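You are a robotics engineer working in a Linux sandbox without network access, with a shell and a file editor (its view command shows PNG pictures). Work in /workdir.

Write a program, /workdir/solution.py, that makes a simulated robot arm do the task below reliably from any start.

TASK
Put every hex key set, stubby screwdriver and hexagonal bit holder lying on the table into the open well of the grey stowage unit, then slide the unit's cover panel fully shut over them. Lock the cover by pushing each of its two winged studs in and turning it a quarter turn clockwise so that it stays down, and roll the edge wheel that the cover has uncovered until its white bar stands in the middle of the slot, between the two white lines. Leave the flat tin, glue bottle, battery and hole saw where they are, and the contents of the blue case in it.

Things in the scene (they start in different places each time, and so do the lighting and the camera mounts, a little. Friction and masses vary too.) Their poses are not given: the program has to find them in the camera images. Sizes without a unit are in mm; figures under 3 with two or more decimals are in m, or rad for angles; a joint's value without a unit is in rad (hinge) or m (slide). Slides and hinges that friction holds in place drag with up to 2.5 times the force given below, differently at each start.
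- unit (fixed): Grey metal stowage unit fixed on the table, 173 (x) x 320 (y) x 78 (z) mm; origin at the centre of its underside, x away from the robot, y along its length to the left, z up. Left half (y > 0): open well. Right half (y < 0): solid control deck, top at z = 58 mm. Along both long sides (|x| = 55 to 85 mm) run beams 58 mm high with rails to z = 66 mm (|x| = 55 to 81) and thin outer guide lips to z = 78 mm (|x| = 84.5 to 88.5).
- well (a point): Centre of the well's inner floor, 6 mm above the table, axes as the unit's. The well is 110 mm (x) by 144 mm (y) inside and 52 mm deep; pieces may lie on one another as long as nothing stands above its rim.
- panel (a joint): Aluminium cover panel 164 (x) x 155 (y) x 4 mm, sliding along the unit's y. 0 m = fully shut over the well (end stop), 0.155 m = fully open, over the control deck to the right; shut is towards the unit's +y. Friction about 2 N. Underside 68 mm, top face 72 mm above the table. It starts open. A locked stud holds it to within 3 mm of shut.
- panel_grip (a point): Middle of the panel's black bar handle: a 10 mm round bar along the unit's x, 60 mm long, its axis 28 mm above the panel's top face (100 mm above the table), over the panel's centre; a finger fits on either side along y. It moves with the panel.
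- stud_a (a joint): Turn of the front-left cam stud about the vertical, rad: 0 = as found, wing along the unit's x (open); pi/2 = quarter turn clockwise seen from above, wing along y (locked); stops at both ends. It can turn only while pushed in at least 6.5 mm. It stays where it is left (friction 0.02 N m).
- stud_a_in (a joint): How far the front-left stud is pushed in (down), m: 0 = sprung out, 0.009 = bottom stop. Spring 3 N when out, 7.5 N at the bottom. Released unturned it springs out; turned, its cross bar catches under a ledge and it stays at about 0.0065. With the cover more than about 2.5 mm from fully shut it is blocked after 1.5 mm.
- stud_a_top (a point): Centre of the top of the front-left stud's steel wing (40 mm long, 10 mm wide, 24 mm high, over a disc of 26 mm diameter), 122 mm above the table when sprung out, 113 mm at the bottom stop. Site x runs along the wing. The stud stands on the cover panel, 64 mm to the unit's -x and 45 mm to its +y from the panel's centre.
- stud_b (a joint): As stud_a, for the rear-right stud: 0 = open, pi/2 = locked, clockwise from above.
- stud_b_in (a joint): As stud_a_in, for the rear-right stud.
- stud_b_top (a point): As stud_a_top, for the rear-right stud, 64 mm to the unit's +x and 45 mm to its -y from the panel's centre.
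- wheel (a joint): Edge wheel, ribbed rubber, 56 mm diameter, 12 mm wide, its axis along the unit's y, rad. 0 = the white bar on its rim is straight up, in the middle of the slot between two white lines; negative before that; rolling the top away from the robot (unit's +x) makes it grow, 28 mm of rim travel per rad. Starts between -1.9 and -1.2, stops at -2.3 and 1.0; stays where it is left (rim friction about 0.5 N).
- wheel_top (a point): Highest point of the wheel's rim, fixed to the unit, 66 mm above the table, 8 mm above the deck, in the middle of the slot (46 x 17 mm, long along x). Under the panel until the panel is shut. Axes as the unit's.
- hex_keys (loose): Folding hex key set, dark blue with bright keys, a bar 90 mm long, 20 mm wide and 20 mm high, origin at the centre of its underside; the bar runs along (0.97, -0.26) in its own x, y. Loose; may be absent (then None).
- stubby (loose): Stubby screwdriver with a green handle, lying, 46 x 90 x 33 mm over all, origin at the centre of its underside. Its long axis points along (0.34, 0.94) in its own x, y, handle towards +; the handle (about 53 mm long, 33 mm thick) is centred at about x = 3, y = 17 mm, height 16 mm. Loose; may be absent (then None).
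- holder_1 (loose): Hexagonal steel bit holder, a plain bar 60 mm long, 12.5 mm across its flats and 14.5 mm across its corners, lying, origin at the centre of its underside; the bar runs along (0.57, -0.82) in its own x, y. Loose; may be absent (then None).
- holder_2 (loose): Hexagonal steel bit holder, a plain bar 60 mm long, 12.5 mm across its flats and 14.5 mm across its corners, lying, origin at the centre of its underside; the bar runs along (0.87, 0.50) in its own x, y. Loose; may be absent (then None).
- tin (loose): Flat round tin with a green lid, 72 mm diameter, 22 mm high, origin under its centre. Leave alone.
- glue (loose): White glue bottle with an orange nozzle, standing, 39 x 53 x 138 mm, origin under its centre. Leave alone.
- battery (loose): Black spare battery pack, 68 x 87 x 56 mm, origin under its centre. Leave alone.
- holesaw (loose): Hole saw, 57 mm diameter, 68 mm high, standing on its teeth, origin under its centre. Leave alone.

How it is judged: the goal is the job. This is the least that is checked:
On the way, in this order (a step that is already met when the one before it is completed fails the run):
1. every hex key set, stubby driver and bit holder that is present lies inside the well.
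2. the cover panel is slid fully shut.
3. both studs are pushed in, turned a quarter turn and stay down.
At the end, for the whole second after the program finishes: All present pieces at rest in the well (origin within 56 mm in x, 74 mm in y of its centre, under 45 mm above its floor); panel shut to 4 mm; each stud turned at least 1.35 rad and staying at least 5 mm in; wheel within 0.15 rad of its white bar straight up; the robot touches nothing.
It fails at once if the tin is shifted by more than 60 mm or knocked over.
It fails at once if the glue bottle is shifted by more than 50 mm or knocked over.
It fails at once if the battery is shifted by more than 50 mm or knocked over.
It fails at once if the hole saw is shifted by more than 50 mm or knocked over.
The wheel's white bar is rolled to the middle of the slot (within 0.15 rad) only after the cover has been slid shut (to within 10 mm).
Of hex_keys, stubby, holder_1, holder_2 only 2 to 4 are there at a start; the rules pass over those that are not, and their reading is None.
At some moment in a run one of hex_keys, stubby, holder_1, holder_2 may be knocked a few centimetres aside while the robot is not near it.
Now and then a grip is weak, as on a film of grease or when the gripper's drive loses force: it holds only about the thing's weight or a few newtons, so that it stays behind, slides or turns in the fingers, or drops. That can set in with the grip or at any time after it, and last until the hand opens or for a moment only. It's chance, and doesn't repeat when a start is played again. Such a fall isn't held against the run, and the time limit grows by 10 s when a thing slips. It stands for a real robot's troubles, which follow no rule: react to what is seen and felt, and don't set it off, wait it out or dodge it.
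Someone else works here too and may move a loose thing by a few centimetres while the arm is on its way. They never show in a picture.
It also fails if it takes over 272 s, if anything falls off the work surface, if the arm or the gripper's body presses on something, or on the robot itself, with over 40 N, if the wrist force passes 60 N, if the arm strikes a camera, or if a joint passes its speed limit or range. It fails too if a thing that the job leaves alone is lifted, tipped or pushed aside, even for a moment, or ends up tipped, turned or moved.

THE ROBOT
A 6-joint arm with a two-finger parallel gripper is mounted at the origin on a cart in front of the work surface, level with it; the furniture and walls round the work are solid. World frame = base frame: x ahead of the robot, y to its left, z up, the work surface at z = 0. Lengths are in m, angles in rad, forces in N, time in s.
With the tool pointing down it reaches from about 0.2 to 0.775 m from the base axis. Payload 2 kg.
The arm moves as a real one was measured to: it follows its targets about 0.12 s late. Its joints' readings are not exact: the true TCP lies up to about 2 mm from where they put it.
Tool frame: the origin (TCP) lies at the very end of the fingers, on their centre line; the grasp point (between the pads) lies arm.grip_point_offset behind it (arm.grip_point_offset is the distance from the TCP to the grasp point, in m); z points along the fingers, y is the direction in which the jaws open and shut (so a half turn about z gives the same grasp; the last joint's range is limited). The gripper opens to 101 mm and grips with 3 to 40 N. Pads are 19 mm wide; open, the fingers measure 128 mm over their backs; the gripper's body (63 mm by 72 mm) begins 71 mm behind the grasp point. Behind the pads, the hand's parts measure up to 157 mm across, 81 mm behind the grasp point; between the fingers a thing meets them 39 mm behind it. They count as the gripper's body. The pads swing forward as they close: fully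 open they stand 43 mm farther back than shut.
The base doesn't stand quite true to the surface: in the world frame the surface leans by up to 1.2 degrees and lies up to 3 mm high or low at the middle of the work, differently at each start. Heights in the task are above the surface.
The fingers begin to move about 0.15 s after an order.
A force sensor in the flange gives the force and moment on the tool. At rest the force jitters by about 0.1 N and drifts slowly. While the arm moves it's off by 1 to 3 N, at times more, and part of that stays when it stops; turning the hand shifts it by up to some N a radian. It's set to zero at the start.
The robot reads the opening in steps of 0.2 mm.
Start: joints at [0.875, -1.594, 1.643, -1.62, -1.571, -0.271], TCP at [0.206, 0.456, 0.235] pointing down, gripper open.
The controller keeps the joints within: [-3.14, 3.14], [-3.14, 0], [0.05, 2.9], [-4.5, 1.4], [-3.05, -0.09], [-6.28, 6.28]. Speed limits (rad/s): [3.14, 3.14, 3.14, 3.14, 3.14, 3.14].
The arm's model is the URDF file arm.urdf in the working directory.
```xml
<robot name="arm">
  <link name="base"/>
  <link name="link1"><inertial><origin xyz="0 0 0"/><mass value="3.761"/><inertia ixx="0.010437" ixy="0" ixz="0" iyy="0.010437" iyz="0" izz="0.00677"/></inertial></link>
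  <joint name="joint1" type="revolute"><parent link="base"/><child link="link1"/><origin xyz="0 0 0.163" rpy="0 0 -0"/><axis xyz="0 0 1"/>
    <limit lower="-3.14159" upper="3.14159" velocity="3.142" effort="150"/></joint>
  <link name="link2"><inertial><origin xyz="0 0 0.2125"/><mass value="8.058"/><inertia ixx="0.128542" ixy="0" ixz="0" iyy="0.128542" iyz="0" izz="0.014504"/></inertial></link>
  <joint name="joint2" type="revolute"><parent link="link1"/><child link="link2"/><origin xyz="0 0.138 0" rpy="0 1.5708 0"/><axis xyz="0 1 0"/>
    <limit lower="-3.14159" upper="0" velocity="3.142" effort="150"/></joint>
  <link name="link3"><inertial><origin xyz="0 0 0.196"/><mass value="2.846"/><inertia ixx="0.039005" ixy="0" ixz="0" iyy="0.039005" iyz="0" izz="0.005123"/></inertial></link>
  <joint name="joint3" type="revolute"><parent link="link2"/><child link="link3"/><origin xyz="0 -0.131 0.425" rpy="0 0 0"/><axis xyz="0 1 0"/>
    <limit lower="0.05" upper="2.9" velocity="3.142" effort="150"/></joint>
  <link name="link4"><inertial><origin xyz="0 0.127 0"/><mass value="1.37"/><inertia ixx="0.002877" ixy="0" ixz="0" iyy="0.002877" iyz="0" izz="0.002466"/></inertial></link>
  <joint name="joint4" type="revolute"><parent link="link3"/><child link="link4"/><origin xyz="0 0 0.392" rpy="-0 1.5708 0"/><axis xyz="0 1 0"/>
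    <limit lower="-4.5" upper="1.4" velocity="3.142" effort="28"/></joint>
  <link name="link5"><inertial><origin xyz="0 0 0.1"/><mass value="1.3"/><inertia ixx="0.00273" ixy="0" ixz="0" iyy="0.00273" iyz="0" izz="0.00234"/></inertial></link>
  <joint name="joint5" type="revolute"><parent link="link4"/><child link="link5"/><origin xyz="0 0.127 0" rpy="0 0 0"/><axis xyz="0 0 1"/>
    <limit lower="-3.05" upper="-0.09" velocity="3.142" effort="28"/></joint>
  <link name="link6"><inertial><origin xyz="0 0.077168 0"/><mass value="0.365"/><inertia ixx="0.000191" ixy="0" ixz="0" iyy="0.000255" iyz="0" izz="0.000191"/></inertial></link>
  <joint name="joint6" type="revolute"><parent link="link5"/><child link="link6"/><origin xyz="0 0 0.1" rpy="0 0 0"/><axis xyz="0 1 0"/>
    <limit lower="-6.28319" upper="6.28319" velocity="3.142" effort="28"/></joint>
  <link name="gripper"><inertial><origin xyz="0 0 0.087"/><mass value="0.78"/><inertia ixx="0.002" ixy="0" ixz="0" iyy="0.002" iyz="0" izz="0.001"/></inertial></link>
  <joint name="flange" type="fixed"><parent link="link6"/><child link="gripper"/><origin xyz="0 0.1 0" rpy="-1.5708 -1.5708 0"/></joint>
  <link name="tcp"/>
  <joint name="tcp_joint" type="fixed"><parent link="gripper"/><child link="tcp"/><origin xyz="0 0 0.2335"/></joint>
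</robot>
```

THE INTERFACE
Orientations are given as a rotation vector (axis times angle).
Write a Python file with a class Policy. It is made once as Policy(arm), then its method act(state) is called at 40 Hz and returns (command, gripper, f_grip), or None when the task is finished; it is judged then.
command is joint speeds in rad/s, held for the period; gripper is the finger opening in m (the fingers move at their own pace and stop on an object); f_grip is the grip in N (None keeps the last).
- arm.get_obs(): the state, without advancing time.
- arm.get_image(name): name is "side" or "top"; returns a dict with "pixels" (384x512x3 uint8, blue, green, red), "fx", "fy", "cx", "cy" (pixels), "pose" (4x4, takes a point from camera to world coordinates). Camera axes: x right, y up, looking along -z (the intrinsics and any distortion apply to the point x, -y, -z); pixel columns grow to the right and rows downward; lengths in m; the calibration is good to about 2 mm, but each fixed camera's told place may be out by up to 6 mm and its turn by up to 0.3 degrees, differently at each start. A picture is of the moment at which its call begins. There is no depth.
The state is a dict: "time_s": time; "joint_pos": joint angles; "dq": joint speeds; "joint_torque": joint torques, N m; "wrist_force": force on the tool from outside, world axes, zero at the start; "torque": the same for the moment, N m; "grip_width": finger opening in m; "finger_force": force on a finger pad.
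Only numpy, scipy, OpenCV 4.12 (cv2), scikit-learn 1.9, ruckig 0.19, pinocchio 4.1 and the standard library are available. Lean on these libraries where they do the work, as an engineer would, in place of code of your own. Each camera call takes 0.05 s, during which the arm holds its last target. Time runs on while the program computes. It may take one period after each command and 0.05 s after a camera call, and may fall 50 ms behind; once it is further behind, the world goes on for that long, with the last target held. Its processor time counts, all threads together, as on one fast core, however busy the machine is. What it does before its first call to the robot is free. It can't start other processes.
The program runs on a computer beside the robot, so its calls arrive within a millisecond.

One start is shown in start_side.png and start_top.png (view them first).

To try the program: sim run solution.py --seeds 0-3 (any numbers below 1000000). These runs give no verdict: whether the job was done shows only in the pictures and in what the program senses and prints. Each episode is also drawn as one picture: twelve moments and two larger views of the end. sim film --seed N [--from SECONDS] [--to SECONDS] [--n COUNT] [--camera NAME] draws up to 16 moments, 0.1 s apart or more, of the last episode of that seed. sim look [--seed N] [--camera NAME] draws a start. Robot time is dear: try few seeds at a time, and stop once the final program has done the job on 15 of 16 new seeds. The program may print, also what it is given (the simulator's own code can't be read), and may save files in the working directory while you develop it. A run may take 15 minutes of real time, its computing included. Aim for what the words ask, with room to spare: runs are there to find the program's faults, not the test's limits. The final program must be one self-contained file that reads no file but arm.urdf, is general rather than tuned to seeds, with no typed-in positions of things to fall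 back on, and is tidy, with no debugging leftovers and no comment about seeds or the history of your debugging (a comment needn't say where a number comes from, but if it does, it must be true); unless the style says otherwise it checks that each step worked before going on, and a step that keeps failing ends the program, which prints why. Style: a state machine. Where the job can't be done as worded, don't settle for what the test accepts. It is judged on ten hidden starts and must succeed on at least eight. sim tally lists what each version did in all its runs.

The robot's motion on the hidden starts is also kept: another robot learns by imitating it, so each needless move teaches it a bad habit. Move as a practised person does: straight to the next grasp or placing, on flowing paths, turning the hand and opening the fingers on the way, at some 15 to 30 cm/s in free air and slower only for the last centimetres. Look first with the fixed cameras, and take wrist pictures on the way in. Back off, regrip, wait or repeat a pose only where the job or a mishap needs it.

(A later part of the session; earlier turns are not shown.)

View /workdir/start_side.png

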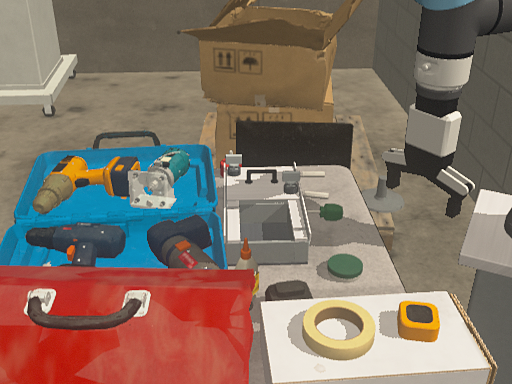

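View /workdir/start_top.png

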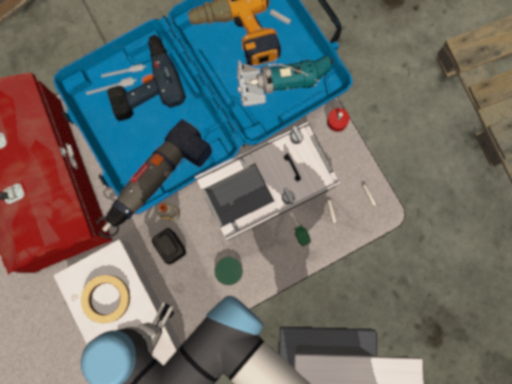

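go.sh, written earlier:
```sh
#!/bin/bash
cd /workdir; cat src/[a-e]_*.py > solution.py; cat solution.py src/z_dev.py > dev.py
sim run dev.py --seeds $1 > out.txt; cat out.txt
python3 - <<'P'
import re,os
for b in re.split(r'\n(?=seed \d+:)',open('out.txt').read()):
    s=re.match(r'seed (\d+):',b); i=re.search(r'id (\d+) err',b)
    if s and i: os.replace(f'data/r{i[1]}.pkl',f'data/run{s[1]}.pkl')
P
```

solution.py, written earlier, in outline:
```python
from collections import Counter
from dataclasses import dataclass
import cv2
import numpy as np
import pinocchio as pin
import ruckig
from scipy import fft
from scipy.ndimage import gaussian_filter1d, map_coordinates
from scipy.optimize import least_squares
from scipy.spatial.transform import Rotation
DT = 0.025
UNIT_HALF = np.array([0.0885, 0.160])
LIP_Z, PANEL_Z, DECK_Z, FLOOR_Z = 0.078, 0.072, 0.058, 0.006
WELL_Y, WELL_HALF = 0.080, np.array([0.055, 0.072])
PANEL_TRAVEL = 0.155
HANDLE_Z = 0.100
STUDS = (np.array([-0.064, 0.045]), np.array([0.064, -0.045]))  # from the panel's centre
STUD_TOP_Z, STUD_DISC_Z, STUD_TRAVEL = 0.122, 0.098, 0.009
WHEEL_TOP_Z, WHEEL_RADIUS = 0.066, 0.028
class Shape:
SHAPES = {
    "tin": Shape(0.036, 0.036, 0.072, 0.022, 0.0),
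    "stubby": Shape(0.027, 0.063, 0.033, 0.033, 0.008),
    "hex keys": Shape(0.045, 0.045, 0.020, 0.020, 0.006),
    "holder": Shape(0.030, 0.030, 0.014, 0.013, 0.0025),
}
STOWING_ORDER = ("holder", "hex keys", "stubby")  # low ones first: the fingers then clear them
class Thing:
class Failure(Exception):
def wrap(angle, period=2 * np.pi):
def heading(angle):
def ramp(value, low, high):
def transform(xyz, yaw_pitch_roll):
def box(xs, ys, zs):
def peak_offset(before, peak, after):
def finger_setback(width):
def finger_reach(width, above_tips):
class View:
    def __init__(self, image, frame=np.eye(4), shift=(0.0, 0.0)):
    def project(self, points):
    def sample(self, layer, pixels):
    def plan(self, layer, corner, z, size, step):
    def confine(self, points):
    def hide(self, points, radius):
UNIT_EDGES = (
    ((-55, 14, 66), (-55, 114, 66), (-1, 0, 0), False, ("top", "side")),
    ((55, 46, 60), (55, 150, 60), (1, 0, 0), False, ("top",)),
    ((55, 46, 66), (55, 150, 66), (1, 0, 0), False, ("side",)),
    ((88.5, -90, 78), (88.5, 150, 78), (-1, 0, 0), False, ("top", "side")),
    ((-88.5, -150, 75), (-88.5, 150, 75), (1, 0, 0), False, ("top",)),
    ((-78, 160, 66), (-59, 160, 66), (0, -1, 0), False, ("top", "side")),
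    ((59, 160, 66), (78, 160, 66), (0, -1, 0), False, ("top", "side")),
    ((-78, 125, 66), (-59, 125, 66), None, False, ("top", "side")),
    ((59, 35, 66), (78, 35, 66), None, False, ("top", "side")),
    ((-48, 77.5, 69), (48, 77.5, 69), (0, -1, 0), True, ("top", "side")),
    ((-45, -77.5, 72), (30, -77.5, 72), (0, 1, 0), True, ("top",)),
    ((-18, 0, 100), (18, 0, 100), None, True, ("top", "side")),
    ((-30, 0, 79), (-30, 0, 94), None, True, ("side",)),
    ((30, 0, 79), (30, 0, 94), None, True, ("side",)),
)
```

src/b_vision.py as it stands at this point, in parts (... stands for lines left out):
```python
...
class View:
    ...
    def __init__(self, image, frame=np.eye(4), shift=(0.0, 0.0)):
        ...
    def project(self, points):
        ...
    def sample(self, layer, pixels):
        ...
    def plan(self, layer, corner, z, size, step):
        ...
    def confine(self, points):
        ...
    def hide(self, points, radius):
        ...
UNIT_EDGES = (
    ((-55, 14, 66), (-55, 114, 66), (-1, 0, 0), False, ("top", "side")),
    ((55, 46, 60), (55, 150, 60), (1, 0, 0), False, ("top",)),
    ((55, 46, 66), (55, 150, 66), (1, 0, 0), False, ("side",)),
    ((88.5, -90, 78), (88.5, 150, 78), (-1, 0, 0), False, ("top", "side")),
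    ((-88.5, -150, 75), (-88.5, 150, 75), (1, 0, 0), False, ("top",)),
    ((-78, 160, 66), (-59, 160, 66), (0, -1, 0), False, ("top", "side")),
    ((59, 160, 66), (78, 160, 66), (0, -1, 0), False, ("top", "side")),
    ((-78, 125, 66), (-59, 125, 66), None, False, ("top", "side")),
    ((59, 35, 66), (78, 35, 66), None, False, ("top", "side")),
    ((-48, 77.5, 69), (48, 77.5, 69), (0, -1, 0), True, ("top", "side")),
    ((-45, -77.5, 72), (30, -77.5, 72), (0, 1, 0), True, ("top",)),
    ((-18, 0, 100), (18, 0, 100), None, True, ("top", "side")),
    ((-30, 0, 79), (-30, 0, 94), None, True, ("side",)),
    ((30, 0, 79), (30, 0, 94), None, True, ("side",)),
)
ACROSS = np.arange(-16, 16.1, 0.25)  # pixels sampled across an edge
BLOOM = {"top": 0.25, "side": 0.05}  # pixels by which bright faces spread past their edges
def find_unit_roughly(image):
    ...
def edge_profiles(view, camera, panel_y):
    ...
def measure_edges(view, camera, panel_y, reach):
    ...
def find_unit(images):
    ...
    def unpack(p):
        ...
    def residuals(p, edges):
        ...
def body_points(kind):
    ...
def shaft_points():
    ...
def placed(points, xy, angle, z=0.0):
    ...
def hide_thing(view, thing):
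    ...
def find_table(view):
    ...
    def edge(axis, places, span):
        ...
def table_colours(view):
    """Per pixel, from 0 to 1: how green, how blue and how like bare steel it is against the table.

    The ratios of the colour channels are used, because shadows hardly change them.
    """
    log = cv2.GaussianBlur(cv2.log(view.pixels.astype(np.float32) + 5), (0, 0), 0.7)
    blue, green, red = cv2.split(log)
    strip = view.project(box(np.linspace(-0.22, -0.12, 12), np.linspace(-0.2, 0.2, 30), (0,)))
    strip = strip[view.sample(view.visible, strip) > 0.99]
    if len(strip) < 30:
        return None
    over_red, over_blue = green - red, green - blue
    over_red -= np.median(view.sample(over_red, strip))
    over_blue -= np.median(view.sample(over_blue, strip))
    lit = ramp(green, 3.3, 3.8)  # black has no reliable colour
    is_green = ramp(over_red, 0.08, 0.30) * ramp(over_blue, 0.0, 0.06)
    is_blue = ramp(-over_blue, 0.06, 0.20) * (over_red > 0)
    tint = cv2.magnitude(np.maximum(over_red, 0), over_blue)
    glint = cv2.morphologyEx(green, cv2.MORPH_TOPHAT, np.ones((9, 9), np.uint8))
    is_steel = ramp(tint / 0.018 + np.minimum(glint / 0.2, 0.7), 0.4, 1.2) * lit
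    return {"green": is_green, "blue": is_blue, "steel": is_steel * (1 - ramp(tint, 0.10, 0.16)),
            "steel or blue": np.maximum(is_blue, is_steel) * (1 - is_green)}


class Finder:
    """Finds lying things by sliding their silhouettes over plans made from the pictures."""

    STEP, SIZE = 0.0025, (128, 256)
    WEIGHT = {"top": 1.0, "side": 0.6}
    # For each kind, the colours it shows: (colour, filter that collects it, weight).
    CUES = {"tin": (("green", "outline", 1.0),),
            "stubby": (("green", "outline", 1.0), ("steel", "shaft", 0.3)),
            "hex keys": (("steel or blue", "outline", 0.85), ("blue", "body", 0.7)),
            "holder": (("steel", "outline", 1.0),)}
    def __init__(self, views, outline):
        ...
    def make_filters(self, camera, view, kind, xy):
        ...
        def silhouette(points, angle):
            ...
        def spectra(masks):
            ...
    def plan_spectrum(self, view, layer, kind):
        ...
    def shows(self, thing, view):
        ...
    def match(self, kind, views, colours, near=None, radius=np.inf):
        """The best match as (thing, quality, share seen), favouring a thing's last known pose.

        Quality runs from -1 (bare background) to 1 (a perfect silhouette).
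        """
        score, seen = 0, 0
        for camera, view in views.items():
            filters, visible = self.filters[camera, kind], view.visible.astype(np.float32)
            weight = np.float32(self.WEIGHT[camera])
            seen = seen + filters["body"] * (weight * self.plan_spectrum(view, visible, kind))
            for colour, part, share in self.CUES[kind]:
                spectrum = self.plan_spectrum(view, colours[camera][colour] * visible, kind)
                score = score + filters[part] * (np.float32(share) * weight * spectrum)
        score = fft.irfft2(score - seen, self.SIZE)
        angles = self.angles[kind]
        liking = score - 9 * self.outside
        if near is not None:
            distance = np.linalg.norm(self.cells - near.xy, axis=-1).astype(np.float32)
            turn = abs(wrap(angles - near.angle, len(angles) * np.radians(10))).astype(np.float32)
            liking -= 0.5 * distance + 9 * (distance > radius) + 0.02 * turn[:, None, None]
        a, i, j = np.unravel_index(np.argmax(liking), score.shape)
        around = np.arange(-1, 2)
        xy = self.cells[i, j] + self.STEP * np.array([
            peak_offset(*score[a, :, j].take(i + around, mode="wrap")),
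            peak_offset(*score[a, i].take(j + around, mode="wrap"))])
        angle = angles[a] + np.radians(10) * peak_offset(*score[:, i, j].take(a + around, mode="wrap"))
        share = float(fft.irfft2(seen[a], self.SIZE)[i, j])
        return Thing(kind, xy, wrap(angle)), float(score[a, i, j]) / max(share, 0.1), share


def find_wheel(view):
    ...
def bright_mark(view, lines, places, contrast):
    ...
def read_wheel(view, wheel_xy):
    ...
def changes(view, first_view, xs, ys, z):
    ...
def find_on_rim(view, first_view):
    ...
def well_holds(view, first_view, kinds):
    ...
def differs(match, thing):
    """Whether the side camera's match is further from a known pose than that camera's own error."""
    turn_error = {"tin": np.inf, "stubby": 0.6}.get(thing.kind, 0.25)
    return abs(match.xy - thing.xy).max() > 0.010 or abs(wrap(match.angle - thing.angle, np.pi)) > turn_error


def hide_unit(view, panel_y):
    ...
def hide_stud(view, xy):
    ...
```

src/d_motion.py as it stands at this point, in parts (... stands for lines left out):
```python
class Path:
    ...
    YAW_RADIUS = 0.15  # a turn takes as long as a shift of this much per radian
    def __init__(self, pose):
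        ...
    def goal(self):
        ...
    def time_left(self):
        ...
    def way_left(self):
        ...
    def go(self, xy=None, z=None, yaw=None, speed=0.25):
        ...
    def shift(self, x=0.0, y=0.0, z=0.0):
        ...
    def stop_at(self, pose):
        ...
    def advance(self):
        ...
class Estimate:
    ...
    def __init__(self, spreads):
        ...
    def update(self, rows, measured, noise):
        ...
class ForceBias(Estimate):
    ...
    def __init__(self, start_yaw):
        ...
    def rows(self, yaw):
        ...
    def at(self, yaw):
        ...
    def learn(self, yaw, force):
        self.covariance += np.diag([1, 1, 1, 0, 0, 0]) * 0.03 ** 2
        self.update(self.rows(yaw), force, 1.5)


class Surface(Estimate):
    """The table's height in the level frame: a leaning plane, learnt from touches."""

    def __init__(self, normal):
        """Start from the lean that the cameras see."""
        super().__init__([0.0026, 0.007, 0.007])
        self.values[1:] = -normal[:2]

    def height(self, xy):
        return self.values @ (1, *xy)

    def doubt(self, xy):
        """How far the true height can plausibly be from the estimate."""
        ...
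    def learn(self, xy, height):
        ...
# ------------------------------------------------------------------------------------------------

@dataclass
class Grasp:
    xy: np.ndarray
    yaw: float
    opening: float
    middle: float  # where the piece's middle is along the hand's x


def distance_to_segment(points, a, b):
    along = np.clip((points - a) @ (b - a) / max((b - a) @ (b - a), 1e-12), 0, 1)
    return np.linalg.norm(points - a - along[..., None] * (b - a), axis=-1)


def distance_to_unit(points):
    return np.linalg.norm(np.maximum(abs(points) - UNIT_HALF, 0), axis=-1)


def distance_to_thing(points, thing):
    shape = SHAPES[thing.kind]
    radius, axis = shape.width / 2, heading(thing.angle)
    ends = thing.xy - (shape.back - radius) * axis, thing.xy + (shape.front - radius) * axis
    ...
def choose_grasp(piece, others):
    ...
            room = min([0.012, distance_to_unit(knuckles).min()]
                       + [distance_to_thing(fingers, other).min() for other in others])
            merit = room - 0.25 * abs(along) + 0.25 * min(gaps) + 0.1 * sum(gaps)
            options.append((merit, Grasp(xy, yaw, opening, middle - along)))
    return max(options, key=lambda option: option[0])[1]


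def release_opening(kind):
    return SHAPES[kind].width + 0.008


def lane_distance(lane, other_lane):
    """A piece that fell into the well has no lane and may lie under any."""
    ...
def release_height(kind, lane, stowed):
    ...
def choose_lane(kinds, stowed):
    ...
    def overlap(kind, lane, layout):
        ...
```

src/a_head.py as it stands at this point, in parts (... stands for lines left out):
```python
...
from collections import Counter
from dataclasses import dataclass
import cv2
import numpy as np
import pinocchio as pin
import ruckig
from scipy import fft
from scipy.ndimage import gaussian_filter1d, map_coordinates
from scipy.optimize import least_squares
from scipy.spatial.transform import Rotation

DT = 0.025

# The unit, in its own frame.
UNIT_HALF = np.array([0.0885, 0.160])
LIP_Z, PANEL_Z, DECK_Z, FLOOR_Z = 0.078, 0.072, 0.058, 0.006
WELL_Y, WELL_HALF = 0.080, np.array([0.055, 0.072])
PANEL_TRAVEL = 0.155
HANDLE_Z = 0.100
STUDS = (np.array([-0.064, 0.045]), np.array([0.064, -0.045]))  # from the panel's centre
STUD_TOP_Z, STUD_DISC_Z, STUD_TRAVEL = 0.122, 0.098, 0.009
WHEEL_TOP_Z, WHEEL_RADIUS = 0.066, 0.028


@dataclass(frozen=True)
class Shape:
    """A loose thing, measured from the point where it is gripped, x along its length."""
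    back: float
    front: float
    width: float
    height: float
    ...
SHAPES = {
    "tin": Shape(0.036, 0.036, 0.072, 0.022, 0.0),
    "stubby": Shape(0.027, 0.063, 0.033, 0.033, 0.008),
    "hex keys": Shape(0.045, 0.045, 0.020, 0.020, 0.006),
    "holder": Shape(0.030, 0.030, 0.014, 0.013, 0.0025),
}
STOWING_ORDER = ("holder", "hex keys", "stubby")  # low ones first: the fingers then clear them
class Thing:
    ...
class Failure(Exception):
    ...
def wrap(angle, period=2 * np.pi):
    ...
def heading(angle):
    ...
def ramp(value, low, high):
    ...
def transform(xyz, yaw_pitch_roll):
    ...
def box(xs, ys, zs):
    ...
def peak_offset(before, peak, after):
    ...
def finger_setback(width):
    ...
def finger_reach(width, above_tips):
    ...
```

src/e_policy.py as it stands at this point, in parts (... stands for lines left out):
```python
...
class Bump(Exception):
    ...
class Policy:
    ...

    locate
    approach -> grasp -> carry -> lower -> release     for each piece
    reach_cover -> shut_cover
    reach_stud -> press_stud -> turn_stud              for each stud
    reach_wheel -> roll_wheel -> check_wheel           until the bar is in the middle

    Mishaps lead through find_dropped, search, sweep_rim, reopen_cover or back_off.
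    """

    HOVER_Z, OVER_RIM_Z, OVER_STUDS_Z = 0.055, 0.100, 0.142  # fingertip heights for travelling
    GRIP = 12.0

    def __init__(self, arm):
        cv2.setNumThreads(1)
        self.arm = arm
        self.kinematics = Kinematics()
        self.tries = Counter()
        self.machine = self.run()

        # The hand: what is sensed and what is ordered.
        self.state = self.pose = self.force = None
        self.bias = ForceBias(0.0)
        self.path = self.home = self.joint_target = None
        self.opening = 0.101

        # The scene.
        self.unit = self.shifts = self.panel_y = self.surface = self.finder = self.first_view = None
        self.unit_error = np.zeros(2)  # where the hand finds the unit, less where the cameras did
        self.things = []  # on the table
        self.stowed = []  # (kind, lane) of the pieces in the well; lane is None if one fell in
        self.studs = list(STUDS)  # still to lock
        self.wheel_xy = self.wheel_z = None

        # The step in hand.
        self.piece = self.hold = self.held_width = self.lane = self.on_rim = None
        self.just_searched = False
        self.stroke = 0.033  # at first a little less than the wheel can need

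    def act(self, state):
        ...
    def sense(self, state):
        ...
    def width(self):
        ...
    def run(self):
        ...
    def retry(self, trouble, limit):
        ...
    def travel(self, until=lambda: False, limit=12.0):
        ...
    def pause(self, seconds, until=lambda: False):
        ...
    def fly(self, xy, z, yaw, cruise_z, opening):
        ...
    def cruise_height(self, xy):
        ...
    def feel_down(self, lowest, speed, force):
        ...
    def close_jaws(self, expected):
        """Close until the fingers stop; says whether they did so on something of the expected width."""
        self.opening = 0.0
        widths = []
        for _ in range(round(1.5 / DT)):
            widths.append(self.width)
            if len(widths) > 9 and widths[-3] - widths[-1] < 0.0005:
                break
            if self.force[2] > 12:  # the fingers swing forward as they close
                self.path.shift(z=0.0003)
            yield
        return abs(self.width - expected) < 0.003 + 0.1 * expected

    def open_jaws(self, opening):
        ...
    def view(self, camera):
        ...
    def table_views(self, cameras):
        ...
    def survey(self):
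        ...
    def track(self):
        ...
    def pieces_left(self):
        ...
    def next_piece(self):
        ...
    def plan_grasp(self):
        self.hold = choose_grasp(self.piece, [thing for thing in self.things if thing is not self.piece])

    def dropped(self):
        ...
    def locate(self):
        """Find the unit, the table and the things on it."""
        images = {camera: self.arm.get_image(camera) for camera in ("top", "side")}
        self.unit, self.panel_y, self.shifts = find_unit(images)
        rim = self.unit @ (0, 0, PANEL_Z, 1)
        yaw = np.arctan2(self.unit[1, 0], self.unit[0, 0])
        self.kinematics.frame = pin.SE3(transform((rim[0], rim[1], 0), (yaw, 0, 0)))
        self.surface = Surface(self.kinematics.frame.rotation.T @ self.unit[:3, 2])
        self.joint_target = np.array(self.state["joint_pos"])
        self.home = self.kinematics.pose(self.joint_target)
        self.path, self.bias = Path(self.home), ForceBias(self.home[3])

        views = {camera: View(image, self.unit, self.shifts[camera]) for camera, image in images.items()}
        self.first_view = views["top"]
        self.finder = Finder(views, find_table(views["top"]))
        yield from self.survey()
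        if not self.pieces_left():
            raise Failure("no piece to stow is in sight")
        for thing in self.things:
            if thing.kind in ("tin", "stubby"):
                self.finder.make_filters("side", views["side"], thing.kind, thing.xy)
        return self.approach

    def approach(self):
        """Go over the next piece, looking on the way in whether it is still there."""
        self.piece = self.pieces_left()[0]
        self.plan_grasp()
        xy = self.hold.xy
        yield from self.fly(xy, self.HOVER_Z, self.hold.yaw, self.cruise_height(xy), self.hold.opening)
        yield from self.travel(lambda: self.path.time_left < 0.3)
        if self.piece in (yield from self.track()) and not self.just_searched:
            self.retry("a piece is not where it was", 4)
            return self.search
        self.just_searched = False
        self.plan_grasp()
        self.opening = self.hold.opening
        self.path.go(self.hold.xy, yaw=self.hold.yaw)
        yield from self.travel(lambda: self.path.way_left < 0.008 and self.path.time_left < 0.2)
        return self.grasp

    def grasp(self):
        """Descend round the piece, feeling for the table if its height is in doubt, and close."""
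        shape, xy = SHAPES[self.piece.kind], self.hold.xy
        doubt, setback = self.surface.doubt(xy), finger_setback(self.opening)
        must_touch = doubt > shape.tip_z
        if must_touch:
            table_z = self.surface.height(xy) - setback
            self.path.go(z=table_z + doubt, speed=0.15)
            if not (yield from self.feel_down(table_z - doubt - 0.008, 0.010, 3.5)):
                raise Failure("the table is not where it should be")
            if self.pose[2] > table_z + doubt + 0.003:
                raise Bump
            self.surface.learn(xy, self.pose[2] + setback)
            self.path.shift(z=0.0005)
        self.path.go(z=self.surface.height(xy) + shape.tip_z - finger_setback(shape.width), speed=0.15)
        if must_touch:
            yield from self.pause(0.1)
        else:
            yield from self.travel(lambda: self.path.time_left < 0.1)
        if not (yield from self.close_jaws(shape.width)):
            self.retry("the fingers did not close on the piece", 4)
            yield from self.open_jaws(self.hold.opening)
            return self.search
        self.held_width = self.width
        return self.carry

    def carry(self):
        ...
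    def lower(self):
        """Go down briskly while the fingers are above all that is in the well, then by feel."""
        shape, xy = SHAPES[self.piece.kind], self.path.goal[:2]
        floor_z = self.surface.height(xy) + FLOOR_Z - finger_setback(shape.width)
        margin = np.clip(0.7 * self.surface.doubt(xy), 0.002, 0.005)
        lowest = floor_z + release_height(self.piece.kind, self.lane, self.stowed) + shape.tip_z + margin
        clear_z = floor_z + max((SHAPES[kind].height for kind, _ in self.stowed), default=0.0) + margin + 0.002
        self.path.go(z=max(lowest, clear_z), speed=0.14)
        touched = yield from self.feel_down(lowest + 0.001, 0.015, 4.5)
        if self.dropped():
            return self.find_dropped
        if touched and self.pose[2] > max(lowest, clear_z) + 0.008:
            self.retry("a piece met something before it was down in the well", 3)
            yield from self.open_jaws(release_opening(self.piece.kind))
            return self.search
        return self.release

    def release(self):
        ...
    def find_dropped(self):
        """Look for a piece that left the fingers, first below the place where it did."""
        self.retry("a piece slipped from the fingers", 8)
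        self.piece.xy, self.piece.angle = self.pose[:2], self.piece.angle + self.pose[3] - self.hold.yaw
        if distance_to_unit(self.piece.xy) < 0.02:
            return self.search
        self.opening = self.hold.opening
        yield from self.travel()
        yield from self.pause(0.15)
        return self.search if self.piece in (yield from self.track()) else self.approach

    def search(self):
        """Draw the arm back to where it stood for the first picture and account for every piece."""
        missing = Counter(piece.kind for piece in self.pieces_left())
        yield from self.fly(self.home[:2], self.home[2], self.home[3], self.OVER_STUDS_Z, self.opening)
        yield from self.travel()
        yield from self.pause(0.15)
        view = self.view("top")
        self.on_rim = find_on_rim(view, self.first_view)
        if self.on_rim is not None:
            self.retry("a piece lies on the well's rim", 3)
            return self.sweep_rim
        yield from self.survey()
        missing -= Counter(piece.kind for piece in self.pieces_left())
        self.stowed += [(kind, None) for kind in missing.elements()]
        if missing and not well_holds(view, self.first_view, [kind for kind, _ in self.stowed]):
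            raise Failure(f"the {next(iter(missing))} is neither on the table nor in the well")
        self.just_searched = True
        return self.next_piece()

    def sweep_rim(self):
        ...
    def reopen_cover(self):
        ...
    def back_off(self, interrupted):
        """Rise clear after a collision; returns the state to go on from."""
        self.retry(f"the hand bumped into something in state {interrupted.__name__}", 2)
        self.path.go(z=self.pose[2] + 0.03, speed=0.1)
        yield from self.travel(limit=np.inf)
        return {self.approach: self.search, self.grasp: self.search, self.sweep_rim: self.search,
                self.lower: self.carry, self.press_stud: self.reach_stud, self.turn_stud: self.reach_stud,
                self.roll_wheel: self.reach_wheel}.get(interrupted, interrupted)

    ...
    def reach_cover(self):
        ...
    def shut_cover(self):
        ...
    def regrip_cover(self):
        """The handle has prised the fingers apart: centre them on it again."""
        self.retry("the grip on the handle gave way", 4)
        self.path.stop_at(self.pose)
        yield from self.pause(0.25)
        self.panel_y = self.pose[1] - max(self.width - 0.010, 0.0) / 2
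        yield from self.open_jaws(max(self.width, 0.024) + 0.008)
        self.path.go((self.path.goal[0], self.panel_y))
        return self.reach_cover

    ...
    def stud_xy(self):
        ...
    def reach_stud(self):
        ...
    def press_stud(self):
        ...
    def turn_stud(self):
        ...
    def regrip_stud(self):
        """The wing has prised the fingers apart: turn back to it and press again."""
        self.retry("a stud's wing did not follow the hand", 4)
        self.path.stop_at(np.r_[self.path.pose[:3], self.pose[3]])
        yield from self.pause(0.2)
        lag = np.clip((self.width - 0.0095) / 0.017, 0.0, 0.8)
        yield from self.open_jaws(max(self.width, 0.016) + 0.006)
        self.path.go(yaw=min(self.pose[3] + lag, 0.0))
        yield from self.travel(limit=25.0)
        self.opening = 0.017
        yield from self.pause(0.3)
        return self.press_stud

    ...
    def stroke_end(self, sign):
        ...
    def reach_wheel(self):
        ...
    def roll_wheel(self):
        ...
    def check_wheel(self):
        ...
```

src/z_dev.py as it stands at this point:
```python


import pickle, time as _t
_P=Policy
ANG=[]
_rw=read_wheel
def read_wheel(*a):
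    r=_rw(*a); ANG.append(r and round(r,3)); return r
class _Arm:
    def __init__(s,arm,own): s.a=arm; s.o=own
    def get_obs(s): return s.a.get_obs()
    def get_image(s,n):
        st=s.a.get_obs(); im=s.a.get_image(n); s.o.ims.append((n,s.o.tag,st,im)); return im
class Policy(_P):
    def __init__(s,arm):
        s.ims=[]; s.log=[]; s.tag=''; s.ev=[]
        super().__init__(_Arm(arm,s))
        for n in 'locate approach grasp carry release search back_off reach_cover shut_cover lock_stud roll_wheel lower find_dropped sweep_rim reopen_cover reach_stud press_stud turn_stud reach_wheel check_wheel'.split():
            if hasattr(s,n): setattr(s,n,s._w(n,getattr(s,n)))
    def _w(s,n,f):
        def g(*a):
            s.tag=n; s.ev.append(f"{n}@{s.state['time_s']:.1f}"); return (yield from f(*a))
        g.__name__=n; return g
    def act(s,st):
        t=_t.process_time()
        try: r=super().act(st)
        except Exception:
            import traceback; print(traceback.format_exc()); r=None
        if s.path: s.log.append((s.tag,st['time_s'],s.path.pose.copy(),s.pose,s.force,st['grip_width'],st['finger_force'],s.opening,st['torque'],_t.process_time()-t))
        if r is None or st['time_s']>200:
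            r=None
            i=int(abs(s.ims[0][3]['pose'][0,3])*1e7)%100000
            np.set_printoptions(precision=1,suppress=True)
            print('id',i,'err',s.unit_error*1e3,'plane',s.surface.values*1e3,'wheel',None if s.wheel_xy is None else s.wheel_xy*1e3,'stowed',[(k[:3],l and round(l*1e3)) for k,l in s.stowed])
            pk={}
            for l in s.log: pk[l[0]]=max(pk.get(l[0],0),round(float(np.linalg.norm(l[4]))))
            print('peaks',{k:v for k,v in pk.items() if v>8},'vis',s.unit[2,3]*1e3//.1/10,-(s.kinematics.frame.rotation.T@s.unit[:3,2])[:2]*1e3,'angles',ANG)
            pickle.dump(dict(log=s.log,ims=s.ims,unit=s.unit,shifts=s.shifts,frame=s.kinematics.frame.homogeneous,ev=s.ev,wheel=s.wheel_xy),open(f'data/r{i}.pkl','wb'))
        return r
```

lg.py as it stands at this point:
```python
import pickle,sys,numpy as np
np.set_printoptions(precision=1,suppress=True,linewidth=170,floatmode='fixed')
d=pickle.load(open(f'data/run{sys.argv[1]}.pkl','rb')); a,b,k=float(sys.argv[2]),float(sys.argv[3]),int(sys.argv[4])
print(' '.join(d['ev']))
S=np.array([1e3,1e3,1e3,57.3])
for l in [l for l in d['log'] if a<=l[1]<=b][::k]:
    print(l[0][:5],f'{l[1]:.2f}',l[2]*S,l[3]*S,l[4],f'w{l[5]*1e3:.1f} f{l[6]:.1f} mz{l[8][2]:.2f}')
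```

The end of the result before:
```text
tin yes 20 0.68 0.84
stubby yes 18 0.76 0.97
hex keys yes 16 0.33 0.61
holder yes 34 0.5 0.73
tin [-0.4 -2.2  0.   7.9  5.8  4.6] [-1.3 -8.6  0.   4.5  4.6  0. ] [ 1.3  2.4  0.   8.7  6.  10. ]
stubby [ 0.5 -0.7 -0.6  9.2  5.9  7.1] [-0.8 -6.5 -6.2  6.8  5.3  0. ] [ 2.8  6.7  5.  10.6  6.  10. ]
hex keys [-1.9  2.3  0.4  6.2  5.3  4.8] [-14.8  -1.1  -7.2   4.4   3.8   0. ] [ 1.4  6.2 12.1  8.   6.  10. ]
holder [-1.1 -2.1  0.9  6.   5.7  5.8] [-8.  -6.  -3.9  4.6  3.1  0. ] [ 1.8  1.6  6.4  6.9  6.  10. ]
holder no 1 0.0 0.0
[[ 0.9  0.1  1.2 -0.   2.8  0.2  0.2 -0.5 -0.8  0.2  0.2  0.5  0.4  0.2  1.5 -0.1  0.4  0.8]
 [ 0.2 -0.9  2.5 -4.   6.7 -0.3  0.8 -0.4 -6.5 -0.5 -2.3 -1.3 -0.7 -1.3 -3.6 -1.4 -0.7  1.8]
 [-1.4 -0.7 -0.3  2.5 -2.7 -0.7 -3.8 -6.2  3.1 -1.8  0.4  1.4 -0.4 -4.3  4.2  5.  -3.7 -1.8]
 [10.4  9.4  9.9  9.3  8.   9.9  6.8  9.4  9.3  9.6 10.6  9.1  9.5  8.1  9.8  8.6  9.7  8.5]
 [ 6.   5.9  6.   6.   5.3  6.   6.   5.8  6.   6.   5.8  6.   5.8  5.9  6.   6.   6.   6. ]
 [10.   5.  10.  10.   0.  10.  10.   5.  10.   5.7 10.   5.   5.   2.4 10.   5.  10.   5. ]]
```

```bash
cd /workdir; python3 - <<'E'
s=open('src/b_vision.py').read()
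s=s.replace('"outline", 0.85)','"outline", 0.95)')
s=s.replace('''0.02 * turn[:, None, None]
''','''0.02 * turn[:, None, None]
            liking[turn < 0.2] += 0.07 * (distance < 0.007)  # it has moved only if that fits clearly better
''')
s=s.replace('''    turn_error = {"tin": np.inf, "stubby": 0.6}.get(thing.kind, 0.25)
    return abs(match.xy - thing.xy).max() > 0.010 or abs(wrap(match.angle - thing.angle, np.pi)) > turn_error
''','''    return abs(match.xy - thing.xy).max() > 0.009 or abs(wrap(match.angle - thing.angle, np.pi)) > 0.3
''')
open('src/b_vision.py','w').write(s)
s=open('src/d_motion.py').read()
s=s.replace('''    def __init__(self, normal):
        """Start from the lean that the cameras see."""
        super().__init__([0.0026, 0.007, 0.007])
        self.values[1:] = -normal[:2]
''','''    def __init__(self, height, normal):
        """Start from the height and the lean that the cameras see."""
        super().__init__([0.0026, 0.007, 0.007])
        self.values[:] = height, -normal[0], -normal[1]
''')
open('src/d_motion.py','w').write(s)
s=open('src/a_head.py').read()
s=s.replace("WELL_Y, WELL_HALF = 0.080, np.array([0.055, 0.072])","WELL_Y, WELL_HALF, WELL_DEPTH = 0.080, np.array([0.055, 0.072]), 0.052")
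open('src/a_head.py','w').write(s)
s=open('src/e_policy.py').read()
s=s.replace("Surface(self.kinematics","Surface(self.unit[2, 3], self.kinematics")
s=s.replace("        return abs(self.width - expected) < 0.003 + 0.1 * expected","        return abs(self.width - expected) < 0.003")
s=s.replace("    GRIP = 12.0\n","    GRIP, FULLY_OPEN = 12.0, 0.101\n").replace("self.opening = 0.101","self.opening = self.FULLY_OPEN")
s=s.replace("self.home[3], self.OVER_STUDS_Z, self.opening)","self.home[3], self.OVER_STUDS_Z, self.FULLY_OPEN)")
s=s.replace('''        if touched and self.pose[2] > max(lowest, clear_z) + 0.008:
            self.retry("a piece met something before it was down in the well", 3)
            yield from self.open_jaws(release_opening(self.piece.kind))
            return self.search
        return self.release
''','''        rest = self.pose[2] - floor_z - shape.tip_z
        if not touched or rest + shape.height < WELL_DEPTH - 0.003:
            return self.release
        self.retry("a piece met something before it was below the rim", 4)
        if self.stowed and rest < 0.030 and not self.tries["lane changes"]:
            return self.change_lane
        yield from self.open_jaws(release_opening(self.piece.kind))
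        return self.search
''')
s=s.replace('''    def search(self):''','''    def change_lane(self):
        """The tallest stowed piece must have shifted into this lane: take another."""
        self.tries["lane changes"] += 1
        self.stowed.sort(key=lambda entry: SHAPES[entry[0]].height)
        self.stowed[-1] = self.stowed[-1][0], self.lane
        self.path.go(z=self.pose[2] + 0.025)
        yield from self.travel(lambda: self.path.time_left < 0.15, limit=30.0)
        self.lane = choose_lane([self.piece.kind], self.stowed)
        self.path.go((self.path.goal[0], WELL_Y + self.lane))
        yield from self.travel(lambda: self.path.time_left < 0.15)
        return self.lower

    def search(self):''')
s=s.replace("find_dropped, search,","find_dropped, change_lane, search,")
s=s.replace('''        margin = np.clip(0.7 * self.surface.doubt(xy), 0.002, 0.005)
''','''        margin = np.clip(0.7 * self.surface.doubt(xy), 0.002, 0.005) + 0.010 * self.tries[self.BUMPED + "lower"]
''').replace('''self.retry(f"the hand bumped into something in state {interrupted.__name__}", 2)''','self.retry(self.BUMPED + interrupted.__name__, 2)').replace("    GRIP, FULLY","    BUMPED = \"the hand bumped into something in state \"\n    GRIP, FULLY")
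open('src/e_policy.py','w').write(s)
s=open('src/z_dev.py').read()
s=s.replace("lower find_dropped","lower change_lane find_dropped")
s=s.replace("        if s.path: s.log","""        if r is not None: r=inject(s,r)
        if s.path: s.log""")
s+='''
import os
exec(open('inject.py').read())
'''
open('src/z_dev.py','w').write(s)
E
cat > inject.py <<'E'
# dev only: forced drops and weak grips
N=Counter()
def inject(s,r):
    v,w,f=r; k=len(s.stowed); p=s.path.pose; t=s.state['time_s']
    if s.tag=='carry':
        if k==0 and not N['a'] and p[2]>.06: N['a']=t
        if k==1 and not N['b'] and p[0]>-.128 and p[2]>.1: N['b']=t
        if k==2 and not N['c'] and p[0]>-.145 and p[1]>.03 and p[2]>.1: N['c']=t
        if k==3 and not N['d'] and p[2]>.1 and p[1]>0: N['d']=t
    for n in 'abcd':
        if N[n] and t<N[n]+.12: w=s.held_width+.012
    if s.tag=='shut_cover' and not s.tries["the grip on the handle gave way"]: f=3; w=max(w,.022 if p[1]>0 else 0)
    if s.tag=='turn_stud' and not s.tries["a stud's wing did not follow the hand"]: f=3; w=max(w,.014 if p[3]<-.5 else 0)
    return v,w,f
E
./go.sh 8-9
```

```text
seed 8: stopped at 20.69 s: the force at the wrist passed 60 N (20.69 s, 0.44 s of it while the program computed)
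  peaks (forces smoothed over 0.04 s; joint_speed as a share of its limit): {'wrist_N': 70.81, 'joint_speed': 0.22}; upsets: ['holder_2 knocked at 15.6 s']
  printed:
    5.4 s: a piece slipped from the fingers
    16.2 s: a piece slipped from the fingers
    20.7 s: the hand bumped into something in state grasp
seed 9: ran (76.69 s, 0.44 s of it while the program computed)
  peaks (forces smoothed over 0.04 s; joint_speed as a share of its limit): {'wrist_N': 18.76, 'joint_speed': 0.55}; upsets: ['holder_2 knocked at 39.2 s']
  printed:
    5.4 s: a piece slipped from the fingers
    17.2 s: a piece slipped from the fingers
    30.0 s: a piece slipped from the fingers
    36.3 s: a piece slipped from the fingers
    48.4 s: a piece slipped from the fingers
    55.9 s: the grip on the handle gave way
    60.9 s: a stud's wing did not follow the hand
    id 27497 err [-3.4 -2.9] plane [ 1.3 -4.1  3.6] wheel [ -1.5 -79. ] stowed [('hol', -25), ('hol', 20), ('hex', -5), ('stu', None)]
    peaks {'grasp': 21, 'reach_cover': 12, 'shut_cover': 12, 'press_stud': 10, 'turn_stud': 22, 'roll_wheel': 11} vis -1.9 [ 7.7 -2. ] angles [-0.584, -0.012]
seed 8 drawn, picture: /workdir/pics/film_32_8.png
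seed 9 drawn, picture: /workdir/pics/film_32_9.png
2 run
```

```bash
cd /workdir; sim film --seed 8 --from 15 --to 20.7 --n 12 --camera side; sim film --seed 8 --from 15 --to 20.7 --n 12 --camera top
```

```text
picture: /workdir/pics/part_0_8.png
picture: /workdir/pics/part_1_8.png
```

View /workdir/pics/part_0_8.png

View /workdir/pics/part_1_8.png

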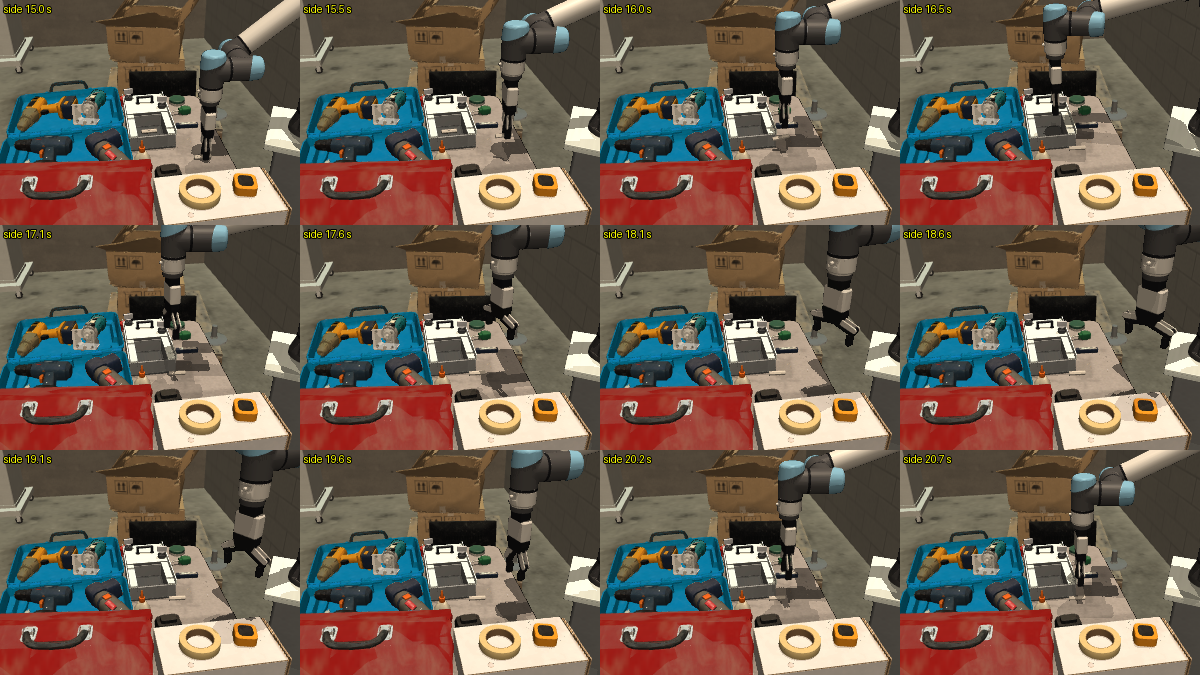

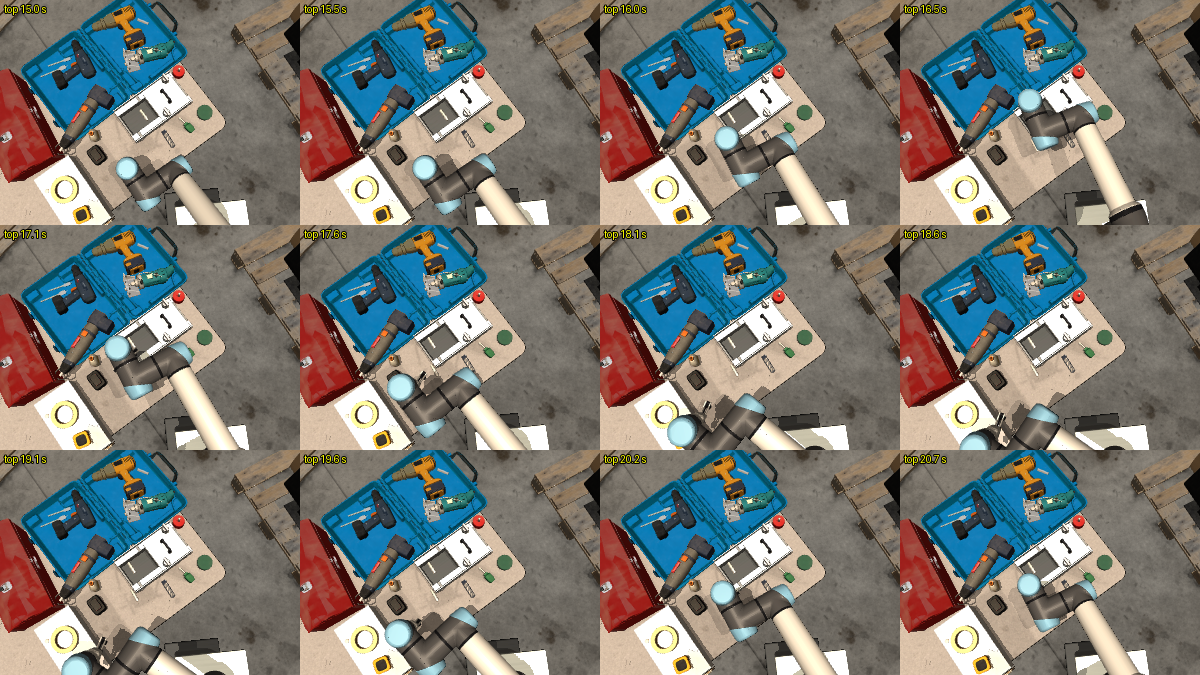

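```bash
cd /workdir; sed -i "s/        if r is None or st\['time_s'\]>200:/        if r is None or st['time_s']>200 or (STOP and s.tag=='back_off'):/" src/z_dev.py; echo "STOP=True" >> inject.py; cat >> inject.py <<'E'
_cg=choose_grasp
def choose_grasp(p,o):
    g=_cg(p,o); print('   grasp',p.kind,(p.xy*1e3).round(),round(np.degrees(p.angle)),(g.xy*1e3).round(),round(g.opening*1e3)); return g
E
./go.sh 8; python3 lg.py 8 20.1 21 2; cat > im.py <<'E'
from solution import *
import pickle,sys
d=pickle.load(open(f'data/run{sys.argv[1]}.pkl','rb')); r=[]
for n,tag,st,im in d['ims']:
    if float(sys.argv[2])<=st['time_s']<=float(sys.argv[3]):
        v=View(im,d['unit'],d['shifts'][n]); c=v.plan(v.pixels,(-.28,-.3),.007,(400,600),.001)
        cv2.putText(c,f"{n} {tag} {st['time_s']:.1f}",(5,20),0,.6,(0,255,255),2)
        cv2.rectangle(c,(140,191),(460,368),(0,0,255)); r.append(c)
r+=[r[0]*0]*(-len(r)%3)
cv2.imwrite('t.png',np.vstack([np.hstack(r[i:i+3]) for i in range(0,len(r),3)]))
E
python3 im.py 8 18.5 21
```

View /workdir/t.png

```text
seed 8: ran (20.41 s, 0.17 s of it while the program computed)
  peaks (forces smoothed over 0.04 s; joint_speed as a share of its limit): {'wrist_N': 68.22, 'joint_speed': 0.21}; upsets: ['holder_2 knocked at 15.6 s']
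  printed:
       grasp holder [-162.  238.] 4 [-162.  238.] 44
       grasp holder [-162.  238.] 4 [-162.  238.] 44
    5.1 s: a piece slipped from the fingers
       grasp holder [-150.  135.] 0 [-150.  135.] 44
       grasp holder [-150.  135.] 0 [-150.  135.] 44
       grasp holder [-166.  248.] -2 [-166.  248.] 44
       grasp holder [-166.  248.] -2 [-166.  248.] 44
    16.0 s: a piece slipped from the fingers
       grasp holder [-92. 174.] 1 [-92. 174.] 44
       grasp holder [-92. 174.] 1 [-92. 174.] 44
    20.4 s: the hand bumped into something in state grasp
    id 48382 err [0. 0.] plane [ 3.1  1.8 -4. ] wheel None stowed [('hol', -25)]
    peaks {'grasp': 25, 'back_off': 97} vis 4.1 [ 0.4 -2. ] angles []
seed 8 drawn, picture: /workdir/pics/film_33_8.png
1 run
locate@0.0 approach@0.5 grasp@1.9 carry@4.3 find_dropped@5.1 approach@6.5 grasp@7.8 carry@8.9 lower@10.2 release@11.2 approach@11.4 grasp@13.5 carry@14.6 find_dropped@16.0 search@16.0 approach@18.6 grasp@20.4 back_off@20.4
appro 20.12 [-92.3 174.5  85.1   1.4] [-96.7 183.3 102.2   2.7] [ 0.4 -0.8  0.8] w44.0 f0.0 mz-0.06
appro 20.17 [-92.1 174.1  77.5   1.4] [-94.4 179.1  96.2   2.1] [-0.2 -0.6 -0.4] w44.0 f0.0 mz-0.05
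appro 20.22 [-92.1 174.1  70.1   1.4] [-93.1 176.4  89.5   1.7] [ 0.6 -0.3 -0.6] w44.0 f0.0 mz-0.05
appro 20.32 [-92.1 174.1  63.6   1.4] [-92.5 174.5  77.3   1.5] [-0.9 -0.8  0.2] w44.0 f0.0 mz-0.05
grasp 20.37 [-92.1 174.1  58.8   1.4] [-92.1 174.2  72.8   1.4] [-0.4 -0.9  3.9] w44.0 f2.1 mz-0.06
```

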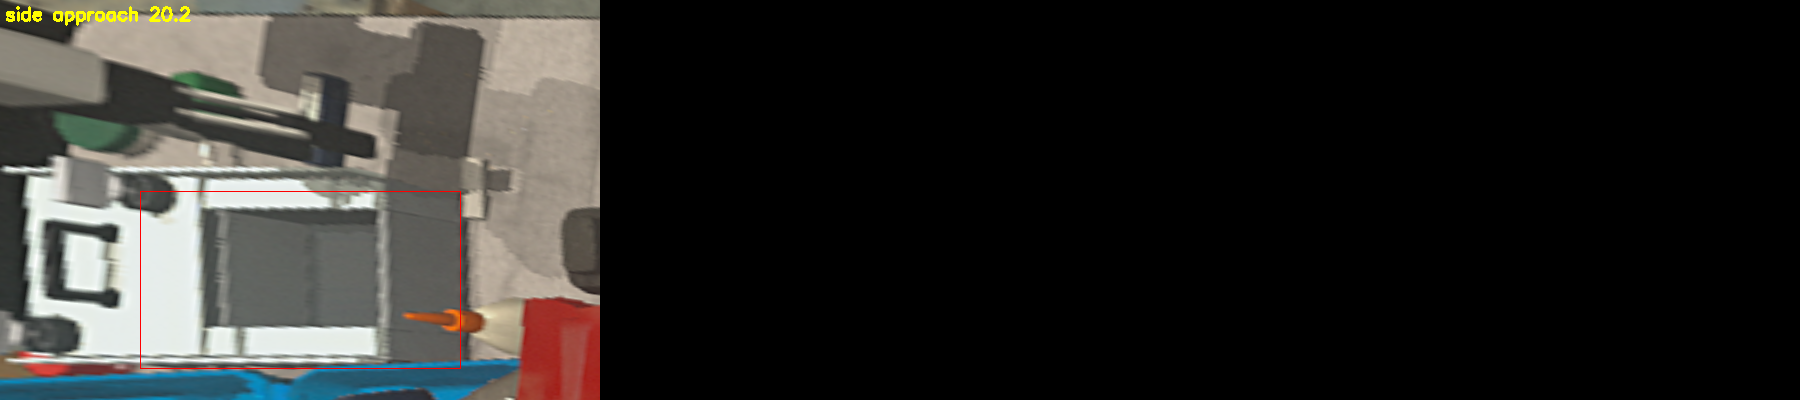

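```bash
cd /workdir; python3 - <<'E'
s=open('src/d_motion.py').read()
s=s.replace('''along the hand's x
''','''along the hand's x
    room: float  # least distance from the hand to anything else

    @property
    def tight(self):
        return self.room < 0.008
''')
s=s.replace('''def distance_to_unit(points):
    return np.linalg.norm(np.maximum(abs(points) - UNIT_HALF, 0), axis=-1)
''','''def distance_to_rectangle(points, half_size):
    """Negative inside."""
    beyond = abs(points) - half_size
    return np.linalg.norm(np.maximum(beyond, 0), axis=-1) + np.minimum(beyond.max(axis=-1), 0)


def distance_to_unit(points):
    return distance_to_rectangle(points, UNIT_HALF)
''')
a=s.index('def choose_grasp'); b=s.index('def release_opening')
s=s[:a]+'''def choose_grasp(piece, others, panel_y):
    """Across the piece's middle with the jaws well open, unless that leaves the hand too little room."""
    shape, ample = SHAPES[piece.kind], 0.012
    yaw = wrap(piece.angle, np.pi)
    axes = np.array([heading(yaw), heading(yaw + np.pi / 2)])
    middle = (shape.front - shape.back) / 2 * np.sign(np.cos(piece.angle - yaw))
    wing_end = STUDS[0] + (-0.020, panel_y)
    options = []
    for along in np.array([0, -1, 1, -2, 2, -3, 3]) * min(shape.back - 0.008, 0.024) / 3:
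        for gaps in ((0.015, 0.015), (0.009, 0.015), (0.015, 0.009), (0.009, 0.009),
                     (0.004, 0.012), (0.012, 0.004), (0.004, 0.004)):
            opening = shape.width + sum(gaps)
            xy = piece.xy + (along, (gaps[1] - gaps[0]) / 2) @ axes
            pad, knuckle = finger_reach(opening, 0), finger_reach(opening, LIP_Z)
            fingers = xy + box((-0.01, 0, 0.01), (-pad, -opening / 2, opening / 2, pad), (0,))[:, :2] @ axes
            knuckles = xy + box((-0.016, 0.016), np.linspace(-knuckle, knuckle, 7), (0,))[:, :2] @ axes
            room = min(ample, distance_to_unit(knuckles).min(),
                       distance_to_rectangle(axes @ (wing_end - xy), GRIPPER_BODY_HALF),
                       *(distance_to_thing(fingers, other).min() for other in others))
            grasp = Grasp(xy, yaw, opening, middle - along, room)
            if room == ample and not options:
                return grasp
            options.append((room - 0.25 * abs(along) + 0.25 * min(gaps) + 0.1 * sum(gaps), grasp))
    return max(options, key=lambda option: option[0])[1]


'''+s[b:]
open('src/d_motion.py','w').write(s)
s=open('src/a_head.py').read()
s=s.replace("WHEEL_RADIUS = 0.066, 0.028\n","WHEEL_RADIUS = 0.066, 0.028\n\nGRIPPER_BODY_HALF = np.array([0.0315, 0.036])\n")
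open('src/a_head.py','w').write(s)
s=open('src/e_policy.py').read()
s=s.replace('''        self.hold = choose_grasp(self.piece, [thing for thing in self.things if thing is not self.piece])
''','''        others = [thing for thing in self.things if thing is not self.piece]
        self.hold = choose_grasp(self.piece, others, self.panel_y)
''')
s=s.replace('''        yield from self.fly(xy, self.HOVER_Z, self.hold.yaw, self.cruise_height(xy), self.hold.opening)
''','''        hover_z = self.OVER_RIM_Z - 0.010 if distance_to_unit(xy) < 0.035 else self.HOVER_Z
        yield from self.fly(xy, hover_z, self.hold.yaw, self.cruise_height(xy), self.hold.opening)
''')
s=s.replace('''        self.opening = self.hold.opening
        self.path.go(self.hold.xy, yaw=self.hold.yaw)
''','''        if self.hold.room < 0:
            self.retry("there is no room for the fingers beside a piece", 1)
            return self.search
        self.opening = self.hold.opening
        self.path.go(self.hold.xy, yaw=self.hold.yaw)
''')
s=s.replace('''        must_touch = doubt > shape.tip_z
''','''        must_touch, speed = doubt > shape.tip_z, 0.018 if self.hold.tight else 0.15
''').replace("self.path.go(z=table_z + doubt, speed=0.15)","self.path.go(z=table_z + doubt, speed=speed)")
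s=s.replace("shape.tip_z - finger_setback(shape.width), speed=0.15)","shape.tip_z - finger_setback(shape.width),\n                     speed=0.15 if must_touch else speed)")
open('src/e_policy.py','w').write(s)
s=open('inject.py').read()
s=s.replace("def choose_grasp(p,o):\n    g=_cg(p,o);","def choose_grasp(p,o,y):\n    g=_cg(p,o,y);").replace("round(g.opening*1e3))","round(g.opening*1e3),round(g.room*1e3))").replace("p[0]>-.145 and","p[0]>-.10 and")
open('inject.py','w').write(s)
E
./go.sh 8 | uniq
```

```text
seed 8: ran (25.37 s, 0.25 s of it while the program computed)
  peaks (forces smoothed over 0.04 s; joint_speed as a share of its limit): {'wrist_N': 18.33, 'joint_speed': 0.22}; upsets: ['holder_2 knocked at 15.6 s']
  printed:
       grasp holder [-162.  238.] 5 [-162.  238.] 44 12
    5.2 s: a piece slipped from the fingers
       grasp holder [-150.  135.] -1 [-150.  135.] 44 12
       grasp holder [-165.  231.] 7 [-165.  231.] 44 12
    16.0 s: a piece slipped from the fingers
       grasp holder [-87. 169.] 5 [-109.  167.] 44 0
    20.2 s: there is no room for the fingers beside a piece
       grasp holder [-87. 168.] 5 [-109.  166.] 44 0
    Giving up at 24.1 s: there is no room for the fingers beside a piece (2 times)
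    id 48382 err [0. 0.] plane [ 3.1  1.8 -4. ] wheel None stowed [('hol', -25)]
    peaks {'grasp': 24} vis 4.1 [ 0.4 -2. ] angles []
seed 8 drawn, picture: /workdir/pics/film_34_8.png
1 run
```

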